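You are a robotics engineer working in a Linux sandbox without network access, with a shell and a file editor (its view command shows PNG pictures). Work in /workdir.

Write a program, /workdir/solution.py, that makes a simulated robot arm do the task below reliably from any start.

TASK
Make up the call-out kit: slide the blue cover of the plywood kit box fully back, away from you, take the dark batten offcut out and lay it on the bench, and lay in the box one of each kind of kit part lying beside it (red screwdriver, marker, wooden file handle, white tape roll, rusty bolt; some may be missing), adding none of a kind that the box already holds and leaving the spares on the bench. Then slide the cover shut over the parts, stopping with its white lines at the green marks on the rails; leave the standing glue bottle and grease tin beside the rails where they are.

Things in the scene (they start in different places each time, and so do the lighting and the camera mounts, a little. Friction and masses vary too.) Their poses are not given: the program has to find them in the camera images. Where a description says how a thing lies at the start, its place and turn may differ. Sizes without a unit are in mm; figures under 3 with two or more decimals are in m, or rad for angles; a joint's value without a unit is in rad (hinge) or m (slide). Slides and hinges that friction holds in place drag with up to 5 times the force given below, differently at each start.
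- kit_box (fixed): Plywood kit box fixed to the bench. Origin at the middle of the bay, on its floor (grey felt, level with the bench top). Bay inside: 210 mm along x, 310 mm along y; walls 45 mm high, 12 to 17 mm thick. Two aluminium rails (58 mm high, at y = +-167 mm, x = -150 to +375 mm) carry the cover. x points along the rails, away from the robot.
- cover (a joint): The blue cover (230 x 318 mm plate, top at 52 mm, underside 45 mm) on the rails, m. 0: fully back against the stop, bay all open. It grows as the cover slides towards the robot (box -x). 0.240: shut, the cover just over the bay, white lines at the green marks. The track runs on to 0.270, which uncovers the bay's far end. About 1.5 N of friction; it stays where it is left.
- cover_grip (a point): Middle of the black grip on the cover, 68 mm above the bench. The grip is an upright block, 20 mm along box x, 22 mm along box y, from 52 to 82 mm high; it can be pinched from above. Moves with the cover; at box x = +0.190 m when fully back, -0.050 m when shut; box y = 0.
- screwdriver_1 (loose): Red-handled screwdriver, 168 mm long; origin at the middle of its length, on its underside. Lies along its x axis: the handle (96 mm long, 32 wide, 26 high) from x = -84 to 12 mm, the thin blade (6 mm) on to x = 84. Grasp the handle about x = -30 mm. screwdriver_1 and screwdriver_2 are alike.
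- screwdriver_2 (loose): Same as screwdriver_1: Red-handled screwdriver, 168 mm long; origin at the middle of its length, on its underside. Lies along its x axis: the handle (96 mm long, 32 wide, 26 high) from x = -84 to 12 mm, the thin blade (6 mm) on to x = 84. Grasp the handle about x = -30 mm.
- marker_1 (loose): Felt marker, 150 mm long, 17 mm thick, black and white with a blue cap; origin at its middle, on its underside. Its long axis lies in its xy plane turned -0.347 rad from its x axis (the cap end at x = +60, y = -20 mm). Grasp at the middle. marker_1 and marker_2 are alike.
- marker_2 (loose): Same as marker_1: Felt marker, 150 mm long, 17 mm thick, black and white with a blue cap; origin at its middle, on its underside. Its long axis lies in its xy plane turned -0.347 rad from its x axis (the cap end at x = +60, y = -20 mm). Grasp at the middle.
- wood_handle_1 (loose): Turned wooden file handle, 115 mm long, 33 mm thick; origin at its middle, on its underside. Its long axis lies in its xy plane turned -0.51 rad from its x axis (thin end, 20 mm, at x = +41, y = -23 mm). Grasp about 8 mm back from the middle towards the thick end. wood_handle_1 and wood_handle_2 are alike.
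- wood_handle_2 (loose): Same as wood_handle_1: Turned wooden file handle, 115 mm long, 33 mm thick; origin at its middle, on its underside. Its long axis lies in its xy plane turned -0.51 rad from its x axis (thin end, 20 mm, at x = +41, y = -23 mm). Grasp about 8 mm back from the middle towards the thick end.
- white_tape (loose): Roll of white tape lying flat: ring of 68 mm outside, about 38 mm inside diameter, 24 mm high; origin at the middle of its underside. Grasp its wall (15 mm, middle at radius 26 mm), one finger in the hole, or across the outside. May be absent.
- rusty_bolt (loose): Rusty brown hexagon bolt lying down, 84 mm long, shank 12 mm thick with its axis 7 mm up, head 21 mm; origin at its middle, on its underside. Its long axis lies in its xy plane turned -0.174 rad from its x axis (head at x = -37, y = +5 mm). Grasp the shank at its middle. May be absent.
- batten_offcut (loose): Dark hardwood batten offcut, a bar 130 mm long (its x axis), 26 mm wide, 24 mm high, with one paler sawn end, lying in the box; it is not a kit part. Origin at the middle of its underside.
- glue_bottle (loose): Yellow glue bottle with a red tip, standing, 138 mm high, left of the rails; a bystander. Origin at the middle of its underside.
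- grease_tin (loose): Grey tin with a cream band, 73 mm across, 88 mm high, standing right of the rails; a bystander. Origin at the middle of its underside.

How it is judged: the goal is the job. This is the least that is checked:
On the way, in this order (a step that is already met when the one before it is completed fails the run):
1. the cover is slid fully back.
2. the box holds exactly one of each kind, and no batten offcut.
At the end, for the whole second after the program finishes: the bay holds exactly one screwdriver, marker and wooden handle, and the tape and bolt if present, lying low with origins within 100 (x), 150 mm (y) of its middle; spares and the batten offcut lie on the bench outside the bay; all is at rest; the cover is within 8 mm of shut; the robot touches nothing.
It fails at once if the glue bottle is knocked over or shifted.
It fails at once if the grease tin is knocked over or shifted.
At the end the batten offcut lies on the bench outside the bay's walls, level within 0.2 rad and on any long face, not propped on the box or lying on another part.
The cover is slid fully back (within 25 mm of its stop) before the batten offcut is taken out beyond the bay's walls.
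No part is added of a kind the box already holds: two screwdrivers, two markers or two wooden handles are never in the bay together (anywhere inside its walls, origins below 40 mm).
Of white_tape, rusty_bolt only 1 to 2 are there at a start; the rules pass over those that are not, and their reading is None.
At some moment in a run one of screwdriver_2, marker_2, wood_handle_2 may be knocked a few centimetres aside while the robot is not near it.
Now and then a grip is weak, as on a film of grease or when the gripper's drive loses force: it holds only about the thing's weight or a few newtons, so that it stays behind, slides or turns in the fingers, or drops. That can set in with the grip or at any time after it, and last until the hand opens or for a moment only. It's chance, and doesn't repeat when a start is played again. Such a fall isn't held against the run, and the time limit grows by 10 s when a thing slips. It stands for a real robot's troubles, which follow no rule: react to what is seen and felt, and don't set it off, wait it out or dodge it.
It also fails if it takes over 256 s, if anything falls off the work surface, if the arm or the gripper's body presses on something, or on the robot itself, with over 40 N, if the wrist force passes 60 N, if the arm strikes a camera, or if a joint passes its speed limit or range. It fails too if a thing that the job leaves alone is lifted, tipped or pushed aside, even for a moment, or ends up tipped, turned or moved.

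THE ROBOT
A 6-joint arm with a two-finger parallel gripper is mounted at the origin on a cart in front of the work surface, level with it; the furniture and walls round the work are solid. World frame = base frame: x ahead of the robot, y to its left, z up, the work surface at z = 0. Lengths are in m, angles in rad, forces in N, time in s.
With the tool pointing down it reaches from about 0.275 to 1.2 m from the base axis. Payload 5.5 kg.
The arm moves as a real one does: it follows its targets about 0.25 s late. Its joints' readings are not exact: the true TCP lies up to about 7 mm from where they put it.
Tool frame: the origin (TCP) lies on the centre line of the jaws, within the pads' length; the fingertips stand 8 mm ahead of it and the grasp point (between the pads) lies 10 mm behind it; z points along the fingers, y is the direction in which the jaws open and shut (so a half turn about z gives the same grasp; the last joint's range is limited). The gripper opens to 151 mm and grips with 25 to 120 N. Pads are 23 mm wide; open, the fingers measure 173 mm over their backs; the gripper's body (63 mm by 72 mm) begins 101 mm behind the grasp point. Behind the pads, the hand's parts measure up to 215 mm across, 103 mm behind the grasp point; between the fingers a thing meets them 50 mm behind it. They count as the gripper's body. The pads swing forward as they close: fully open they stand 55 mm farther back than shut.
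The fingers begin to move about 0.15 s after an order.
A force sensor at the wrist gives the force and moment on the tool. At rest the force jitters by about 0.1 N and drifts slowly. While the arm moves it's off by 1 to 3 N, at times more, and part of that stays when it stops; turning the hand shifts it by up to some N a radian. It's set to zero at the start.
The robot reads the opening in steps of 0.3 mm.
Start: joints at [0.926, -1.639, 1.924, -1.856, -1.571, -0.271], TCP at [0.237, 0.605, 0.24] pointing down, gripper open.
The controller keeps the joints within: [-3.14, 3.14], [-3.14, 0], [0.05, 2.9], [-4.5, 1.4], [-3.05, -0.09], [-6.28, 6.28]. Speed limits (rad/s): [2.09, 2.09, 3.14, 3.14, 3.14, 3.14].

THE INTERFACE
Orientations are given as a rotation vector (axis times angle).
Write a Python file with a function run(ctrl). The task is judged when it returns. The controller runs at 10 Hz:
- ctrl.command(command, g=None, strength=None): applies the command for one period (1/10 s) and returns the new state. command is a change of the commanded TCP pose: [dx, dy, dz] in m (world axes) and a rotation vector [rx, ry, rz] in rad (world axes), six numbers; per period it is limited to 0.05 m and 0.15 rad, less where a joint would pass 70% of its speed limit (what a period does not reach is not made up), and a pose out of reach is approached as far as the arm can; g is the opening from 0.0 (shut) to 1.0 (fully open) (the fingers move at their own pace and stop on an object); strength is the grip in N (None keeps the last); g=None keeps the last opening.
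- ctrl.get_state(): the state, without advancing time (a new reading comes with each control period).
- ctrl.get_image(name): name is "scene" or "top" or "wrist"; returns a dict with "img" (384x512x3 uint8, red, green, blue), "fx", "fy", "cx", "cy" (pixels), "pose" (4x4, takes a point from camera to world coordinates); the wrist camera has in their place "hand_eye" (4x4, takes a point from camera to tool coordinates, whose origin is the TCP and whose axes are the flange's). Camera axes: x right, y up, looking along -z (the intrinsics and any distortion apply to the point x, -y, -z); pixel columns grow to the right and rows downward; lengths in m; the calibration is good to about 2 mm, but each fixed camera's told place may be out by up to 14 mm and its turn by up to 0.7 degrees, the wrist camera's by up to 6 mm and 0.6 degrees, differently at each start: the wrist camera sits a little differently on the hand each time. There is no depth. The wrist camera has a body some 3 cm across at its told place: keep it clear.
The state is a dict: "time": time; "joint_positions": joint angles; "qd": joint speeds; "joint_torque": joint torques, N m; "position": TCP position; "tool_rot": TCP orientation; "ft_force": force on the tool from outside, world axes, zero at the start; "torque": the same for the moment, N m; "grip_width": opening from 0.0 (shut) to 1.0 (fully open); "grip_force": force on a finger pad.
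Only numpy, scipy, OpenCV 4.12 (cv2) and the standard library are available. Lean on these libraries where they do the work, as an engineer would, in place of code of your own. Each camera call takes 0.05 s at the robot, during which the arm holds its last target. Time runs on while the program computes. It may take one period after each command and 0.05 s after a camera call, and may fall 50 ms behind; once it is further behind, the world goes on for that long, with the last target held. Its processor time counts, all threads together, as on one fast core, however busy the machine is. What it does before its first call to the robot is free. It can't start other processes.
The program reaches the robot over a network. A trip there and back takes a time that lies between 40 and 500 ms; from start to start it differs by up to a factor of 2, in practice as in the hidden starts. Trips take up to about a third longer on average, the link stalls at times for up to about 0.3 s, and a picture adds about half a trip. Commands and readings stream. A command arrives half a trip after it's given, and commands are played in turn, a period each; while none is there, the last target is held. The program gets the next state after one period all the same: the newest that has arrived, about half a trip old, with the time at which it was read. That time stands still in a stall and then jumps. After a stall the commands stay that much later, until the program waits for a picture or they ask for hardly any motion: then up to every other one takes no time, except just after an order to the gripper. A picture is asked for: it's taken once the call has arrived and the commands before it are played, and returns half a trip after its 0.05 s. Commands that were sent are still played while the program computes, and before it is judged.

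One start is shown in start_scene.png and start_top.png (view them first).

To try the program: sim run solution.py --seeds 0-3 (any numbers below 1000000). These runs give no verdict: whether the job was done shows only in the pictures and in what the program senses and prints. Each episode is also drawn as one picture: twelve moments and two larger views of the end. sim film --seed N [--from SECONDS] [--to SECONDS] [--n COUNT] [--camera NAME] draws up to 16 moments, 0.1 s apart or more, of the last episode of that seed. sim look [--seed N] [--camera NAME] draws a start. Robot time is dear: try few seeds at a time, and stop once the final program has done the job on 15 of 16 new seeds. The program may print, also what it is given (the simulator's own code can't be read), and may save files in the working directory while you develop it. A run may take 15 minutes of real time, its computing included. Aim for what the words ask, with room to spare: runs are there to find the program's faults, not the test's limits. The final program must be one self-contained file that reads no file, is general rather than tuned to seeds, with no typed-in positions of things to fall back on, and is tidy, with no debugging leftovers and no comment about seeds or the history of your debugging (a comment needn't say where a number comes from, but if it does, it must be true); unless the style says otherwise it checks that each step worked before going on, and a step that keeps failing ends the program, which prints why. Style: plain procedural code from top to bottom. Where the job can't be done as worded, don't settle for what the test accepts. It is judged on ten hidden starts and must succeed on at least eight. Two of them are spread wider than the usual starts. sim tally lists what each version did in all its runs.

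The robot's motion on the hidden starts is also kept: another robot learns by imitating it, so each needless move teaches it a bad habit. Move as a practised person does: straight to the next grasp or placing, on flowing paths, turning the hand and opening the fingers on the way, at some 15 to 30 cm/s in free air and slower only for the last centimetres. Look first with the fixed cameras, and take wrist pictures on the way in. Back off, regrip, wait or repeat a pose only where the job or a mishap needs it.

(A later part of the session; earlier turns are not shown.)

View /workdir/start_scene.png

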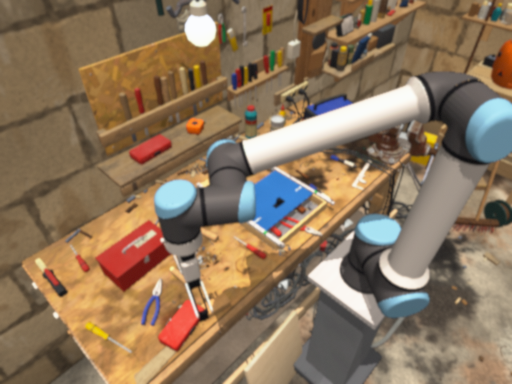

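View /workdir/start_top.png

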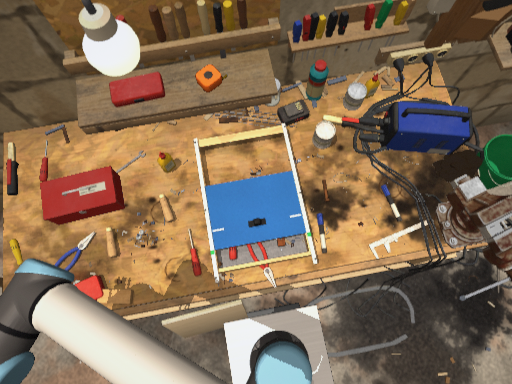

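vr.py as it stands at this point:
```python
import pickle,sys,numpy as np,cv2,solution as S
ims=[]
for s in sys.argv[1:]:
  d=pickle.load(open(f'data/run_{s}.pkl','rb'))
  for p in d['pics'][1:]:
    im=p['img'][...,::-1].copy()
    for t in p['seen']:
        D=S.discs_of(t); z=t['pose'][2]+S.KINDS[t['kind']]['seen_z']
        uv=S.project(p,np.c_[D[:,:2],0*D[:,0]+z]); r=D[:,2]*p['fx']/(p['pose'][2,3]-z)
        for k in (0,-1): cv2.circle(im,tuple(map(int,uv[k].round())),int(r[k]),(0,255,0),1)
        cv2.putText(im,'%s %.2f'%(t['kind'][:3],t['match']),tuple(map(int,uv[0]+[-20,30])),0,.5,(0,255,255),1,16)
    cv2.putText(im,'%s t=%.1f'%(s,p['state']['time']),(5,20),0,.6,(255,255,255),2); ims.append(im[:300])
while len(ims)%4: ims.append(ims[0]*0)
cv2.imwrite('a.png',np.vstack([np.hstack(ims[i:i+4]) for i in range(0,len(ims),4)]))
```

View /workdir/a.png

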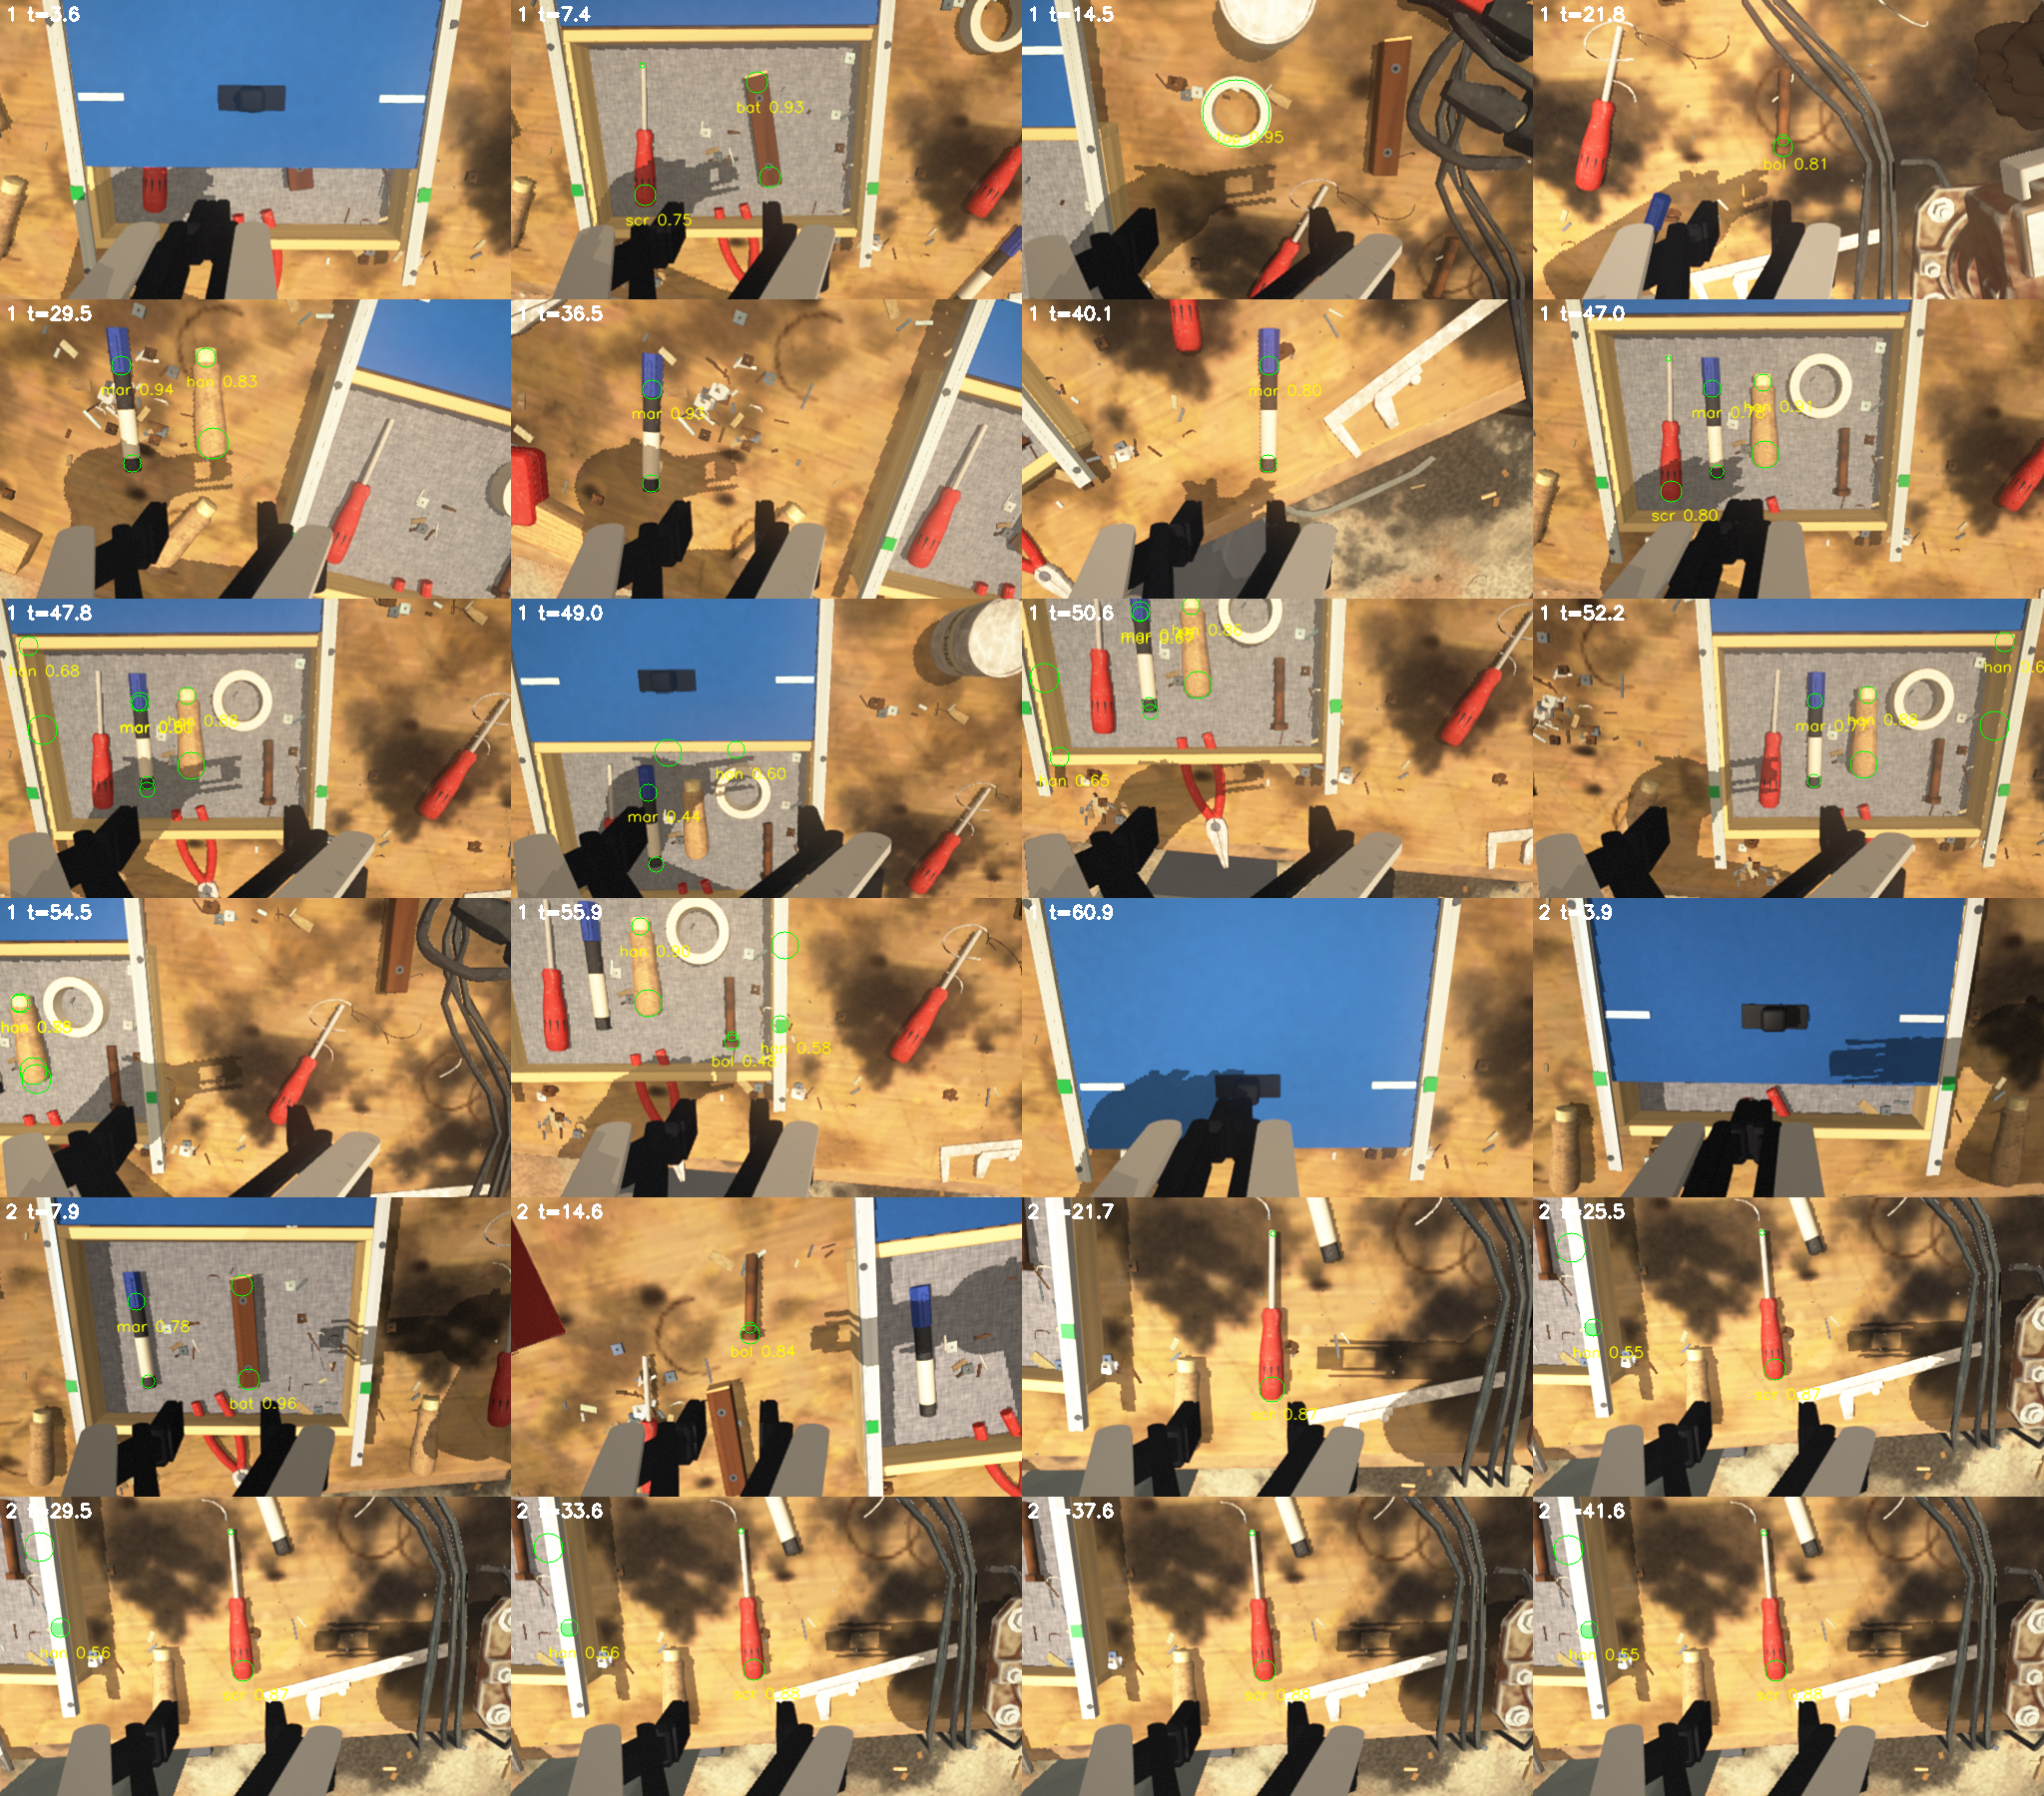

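```bash
cd /workdir; cat > t6.py <<'E'
import pickle,sys,numpy as np,cv2,solution as S
np.set_printoptions(precision=2,suppress=True,linewidth=200)
d=pickle.load(open('data/run_2.pkl','rb'))
for p,o,st,m,c in d['log']:
    if 3.9<st['time']<6.4 or 22.7<st['time']<23.9 or 9.3<st['time']<10.3 or 11.8<st['time']<13.2: print('%.2f'%st['time'],p[:3]*1000,m[:3]*1000,o and round(o,3),'%.1f'%(st['grip_width']*151),'%.0f'%st['grip_force'],st['ft_force'])
for s in (1,2):
  d=pickle.load(open(f'data/run_{s}.pkl','rb'))
  for p in d['pics'][1:]:
    w=p['state']['grip_width']*.151
    if w<.03: continue
    tip=.008-S.setback(w); edges=[]
    for side in (-1,1):
        face=side*w/2
        edges.append(S.edge((-0.008, face, tip), (0.008, face, tip), (0, -side, 0), 12))
        edges.append(S.edge((0.0115, face + side * 0.005, tip), (0.0115, face + side * 0.009, tip),(1, 0, 0), 5))
    e,a=S.fit_edges(dict(p,pose=p['he']),-p['img'].astype('f4').mean(2),np.concatenate(edges),np.zeros(4),np.array([.02,.02,.02,.01]),(5,3),10)
    print(s,'%.3f'%w,e*1000,'%.2f'%a,(p['now']-p['target'])*1000)
E
python3 t6.py
```

```text
4.02 [453.57  -6.81 187.44] [452.59  -5.1  190.93] 0.0 0.0 0 [ 0.   -0.2  -0.25]
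4.12 [455.44  -8.35 177.48] [452.91  -5.82 190.41] None 0.0 0 [-0.13 -0.54  0.73]
4.21 [458.33 -10.74 160.74] [453.54  -6.49 188.14] None 0.0 0 [-0.55  0.28  1.14]
4.31 [460.15 -12.25 137.85] [454.85  -7.61 182.34] None 0.0 0 [ 0.26 -0.16  1.05]
4.42 [460.59 -12.61 114.1 ] [457.16  -9.46 169.01] None 0.0 0 [-1.07 -0.17  0.78]
4.52 [460.97 -12.65  92.72] [459.04 -10.92 153.65] None 0.0 0 [-1.45  0.09  2.62]
4.62 [462.97 -12.85  78.25] [460.46 -12.01 133.77] None 0.0 0 [ 0.19 -1.43  1.86]
4.72 [468.22 -13.38  72.51] [461.43 -12.55 113.64] None 0.0 0 [ 0.82 -1.07  1.09]
4.73 [480.19 -14.59  72.5 ] [461.58 -12.6  110.47] None -0.0 0 [ 1.22 -0.78  0.87]
4.92 [499.02 -16.5   72.5 ] [465.13 -13.1   84.41] None 0.0 0 [-0.76 -0.69 -1.37]
5.02 [522.51 -18.87  72.5 ] [466.74 -13.22  78.67] None -0.0 0 [-1.06  0.06 -1.32]
5.12 [546.16 -21.27  72.5 ] [471.78 -13.72  75.3 ] None 0.0 0 [-1.17 -0.98 -0.87]
5.22 [569.8  -23.66  72.5 ] [480.62 -14.69  74.06] None 0.0 4 [-8.97  0.91  6.72]
5.32 [593.45 -26.05  72.5 ] [495.74 -16.27  73.66] None -0.0 4 [-9.    3.17  6.92]
5.42 [615.78 -28.31  72.5 ] [516.54 -18.38  73.56] None -0.0 4 [-9.52  5.58  8.11]
5.52 [631.77 -29.93  72.5 ] [536.21 -20.37  73.58] None -0.0 4 [-10.82   5.04   8.09]
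5.62 [641.73 -30.93  72.5 ] [558.71 -22.6   73.53] None -0.0 4 [-8.75  6.17  8.  ]
5.72 [647.8  -31.55  72.5 ] [583.17 -25.03  73.46] None -0.0 4 [-7.11  5.09  7.58]
5.83 [650.35 -31.81  72.5 ] [603.67 -27.13  73.3 ] None -0.0 4 [-7.47  5.14  6.89]
5.92 [650.35 -31.81  72.5 ] [619.04 -28.66  73.12] None -0.0 4 [-7.62  2.75  7.26]
6.02 [650.35 -31.81  72.5 ] [631.67 -29.92  72.92] None -0.0 4 [-7.14  3.08  7.11]
6.12 [650.35 -31.81  72.5 ] [640.7  -30.83  72.8 ] None -0.0 4 [-6.75  1.93  7.61]
6.22 [650.35 -31.81  75.9 ] [645.11 -31.26  72.67] None -0.0 4 [-6.67  1.23  7.29]
6.33 [650.35 -31.81  85.88] [647.76 -31.51  72.66] None -0.0 4 [-6.46  0.62  4.79]
9.36 [485.18 -45.02  14.44] [485.62 -45.24  37.2 ] None 48.1 0 [0.36 0.27 0.39]
9.46 [485.18 -45.02  14.44] [485.48 -45.16  27.12] None 48.1 0 [ 0.67 -0.46 -0.15]
9.56 [485.18 -45.02  14.44] [485.25 -45.05  20.83] 0.0 48.1 0 [ 0.19 -0.79 -0.37]
9.62 [485.18 -45.02  14.44] [485.21 -45.03  18.68] None 48.1 0 [-0.37 -0.45 -0.47]
9.75 [485.18 -45.02  14.44] [485.19 -45.02  16.01] None 34.9 0 [ 0.18 -0.43 -0.09]
9.86 [485.18 -45.02  14.44] [485.68 -45.26  15.58] None 24.6 31 [-2.32  0.65 12.18]
9.96 [485.18 -45.02  17.91] [486.   -45.44  15.55] None 24.6 32 [-4.91  1.   19.41]
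10.05 [485.18 -45.02  28.08] [486.1  -45.48  15.58] None 24.6 31 [-2.78  0.4  15.05]
10.15 [485.18 -45.02  45.14] [485.4  -45.12  16.  ] None 24.6 30 [-0.4  -0.3  -1.98]
10.25 [485.18 -45.02  69.01] [485.   -44.94  19.77] None 24.6 30 [-0.19 -1.46 -1.67]
11.86 [448.39 308.96  95.65] [457.35 242.36 130.69] None 24.6 30 [ 0.31 -0.83  0.29]
11.96 [448.26 310.27  73.13] [454.76 266.52 123.98] None 24.6 30 [-0.01  1.22  1.96]
12.05 [448.26 310.27  50.38] [452.74 284.06 114.11] None 24.6 30 [-0.15  0.91  0.54]
12.15 [448.26 310.27  34.45] [451.23 296.74  98.85] None 24.6 30 [ 0.58  1.74 -0.56]
12.26 [448.26 310.27  24.52] [450.2  304.17  78.44] None 24.6 30 [ 0.85 -0.52 -1.08]
12.35 [448.26 310.27  18.46] [449.58 307.25  61.21] None 24.6 30 [-0.08  0.33 -0.52]
12.45 [448.26 310.27  15.94] [449.06 308.89  45.32] None 24.6 30 [ 0.24 -0.16 -0.89]
12.56 [448.26 310.27  15.94] [448.7  309.69  32.56] None 24.6 30 [ 0.01 -0.59 -1.29]
12.65 [448.26 310.27  15.94] [448.39 309.96  25.22] None 24.6 30 [-0.17 -0.67 -0.48]
12.75 [448.26 310.27  15.94] [448.25 310.1   20.53] 0.033 24.6 30 [ 0.54 -0.1  -0.6 ]
12.85 [448.26 310.27  15.94] [448.2  310.17  18.11] None 24.6 30 [-0.39  0.25 -0.2 ]
12.96 [448.26 310.27  15.94] [448.18 310.21  16.85] None 30.7 0 [ 0.06 -0.55  0.15]
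13.06 [448.26 310.27  19.18] [448.26 310.27  16.4 ] None 32.7 0 [-0.04 -0.39  0.01]
13.15 [448.26 310.27  28.64] [448.25 310.25  16.23] None 32.7 0 [-0.03 -0.41 -0.04]
22.74 [ 388.2  -361.83   20.8 ] [ 388.12 -362.8    64.32] None 53.9 0 [-0.42 -1.22 -0.21]
22.84 [ 388.2  -361.83   15.23] [ 388.27 -362.52   46.72] None 53.9 0 [-0.39  0.14 -1.11]
22.93 [ 388.2  -361.83   12.88] [ 388.28 -362.27   34.5 ] None 53.9 0 [-0.2  -0.95 -0.95]
23.03 [ 388.2  -361.83   12.88] [ 388.24 -362.04   25.  ] None 53.9 0 [-0.74 -0.53 -0.52]
23.13 [ 388.2  -361.83   12.88] [ 388.21 -361.88   19.11] 0.0 53.9 0 [-0.75 -0.77  0.33]
23.23 [ 388.2  -361.83   12.88] [ 388.17 -361.8    15.87] None 53.9 0 [ 0.26 -0.2   0.12]
23.33 [ 388.2  -361.83   12.88] [ 388.19 -361.81   14.31] None 41.1 0 [-0.08 -0.02  0.1 ]
23.43 [ 388.2  -361.83   12.88] [ 388.19 -361.79   13.55] None 25.1 2 [-0.24 -3.05  0.11]
23.53 [ 388.2  -361.83   12.88] [ 388.42 -362.29   13.66] None 22.6 29 [-2.09  2.11 12.31]
23.63 [ 388.2  -361.83   12.88] [ 388.47 -362.42   13.62] 0.054 22.6 30 [-2.54  2.44 14.06]
23.73 [ 388.2  -361.83   12.88] [ 388.49 -362.46   13.6 ] None 22.6 30 [-2.78  3.21 15.42]
23.84 [ 388.2  -361.83   12.88] [ 388.26 -361.9    13.05] None 37.2 0 [-0.36 -0.54  0.62]
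1 0.048 [ 0.02 -0.02  0.2   1.52] 1.00 [ 9.63  1.61 -4.57 -0.03]
1 0.090 [ 0.02 -0.03  0.08  1.17] 0.94 [  4.99 -10.11  -1.85   0.16]
1 0.034 [-2.55 -1.58  7.94  2.22] 0.94 [ 2.86 10.87 -0.62  3.65]
1 0.055 [ 0.01 -0.02  0.13  2.47] 1.00 [  0.11 -11.5   -0.78  -7.88]
1 0.040 [-1.07 -0.81  3.32  0.82] 1.00 [  2.05 -11.73  -0.83  -8.43]
1 0.040 [-1.05 -0.74  3.3   2.18] 1.00 [ 2.67 11.18  0.1  13.48]
1 0.090 [-3.1  -1.1   9.84  0.76] 1.00 [-5.32  8.19  0.06 -0.14]
1 0.090 [-0.05 -0.09  0.32  1.41] 1.00 [-9.99 -1.26  0.22  0.05]
1 0.090 [ 0.02 -0.03  0.08  1.17] 1.00 [10.32  0.63  0.48 -0.07]
1 0.090 [ 0.02 -0.02  0.05  1.3 ] 1.00 [ -4.31 -10.16   0.14   0.25]
1 0.090 [ 0.07 -0.04  0.09  0.82] 0.97 [-0.85 11.74  0.09 -0.22]
1 0.034 [-2.41 -1.51  7.5   2.83] 0.94 [ 5.88 -8.29  0.3   0.14]
2 0.048 [ 0.29  0.17 -0.47 -1.7 ] 1.00 [ 9.31 -0.27 -4.28 -0.02]
2 0.034 [-0.62 -0.28  2.13 -0.73] 1.00 [-8.73  4.5  -2.7  12.99]
2 0.054 [ 0.37  0.28 -0.69 -0.19] 1.00 [ 5.91  9.39 -1.16 -3.78]
2 0.054 [ 0.3   0.29 -0.74  1.01] 1.00 [ 1.48 -0.92 -9.54  7.3 ]
2 0.054 [ 0.3   0.29 -0.81  1.7 ] 1.00 [  1.73  -1.1  -11.21  11.09]
2 0.054 [ 0.37  0.28 -0.95  1.63] 1.00 [  1.63  -1.04 -10.63  10.5 ]
2 0.054 [ 0.37  0.29 -0.97  1.66] 1.00 [  1.63  -1.04 -10.63  10.51]
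2 0.054 [ 0.41  0.29 -1.06  2.  ] 1.00 [  1.64  -1.05 -10.61  10.47]
```

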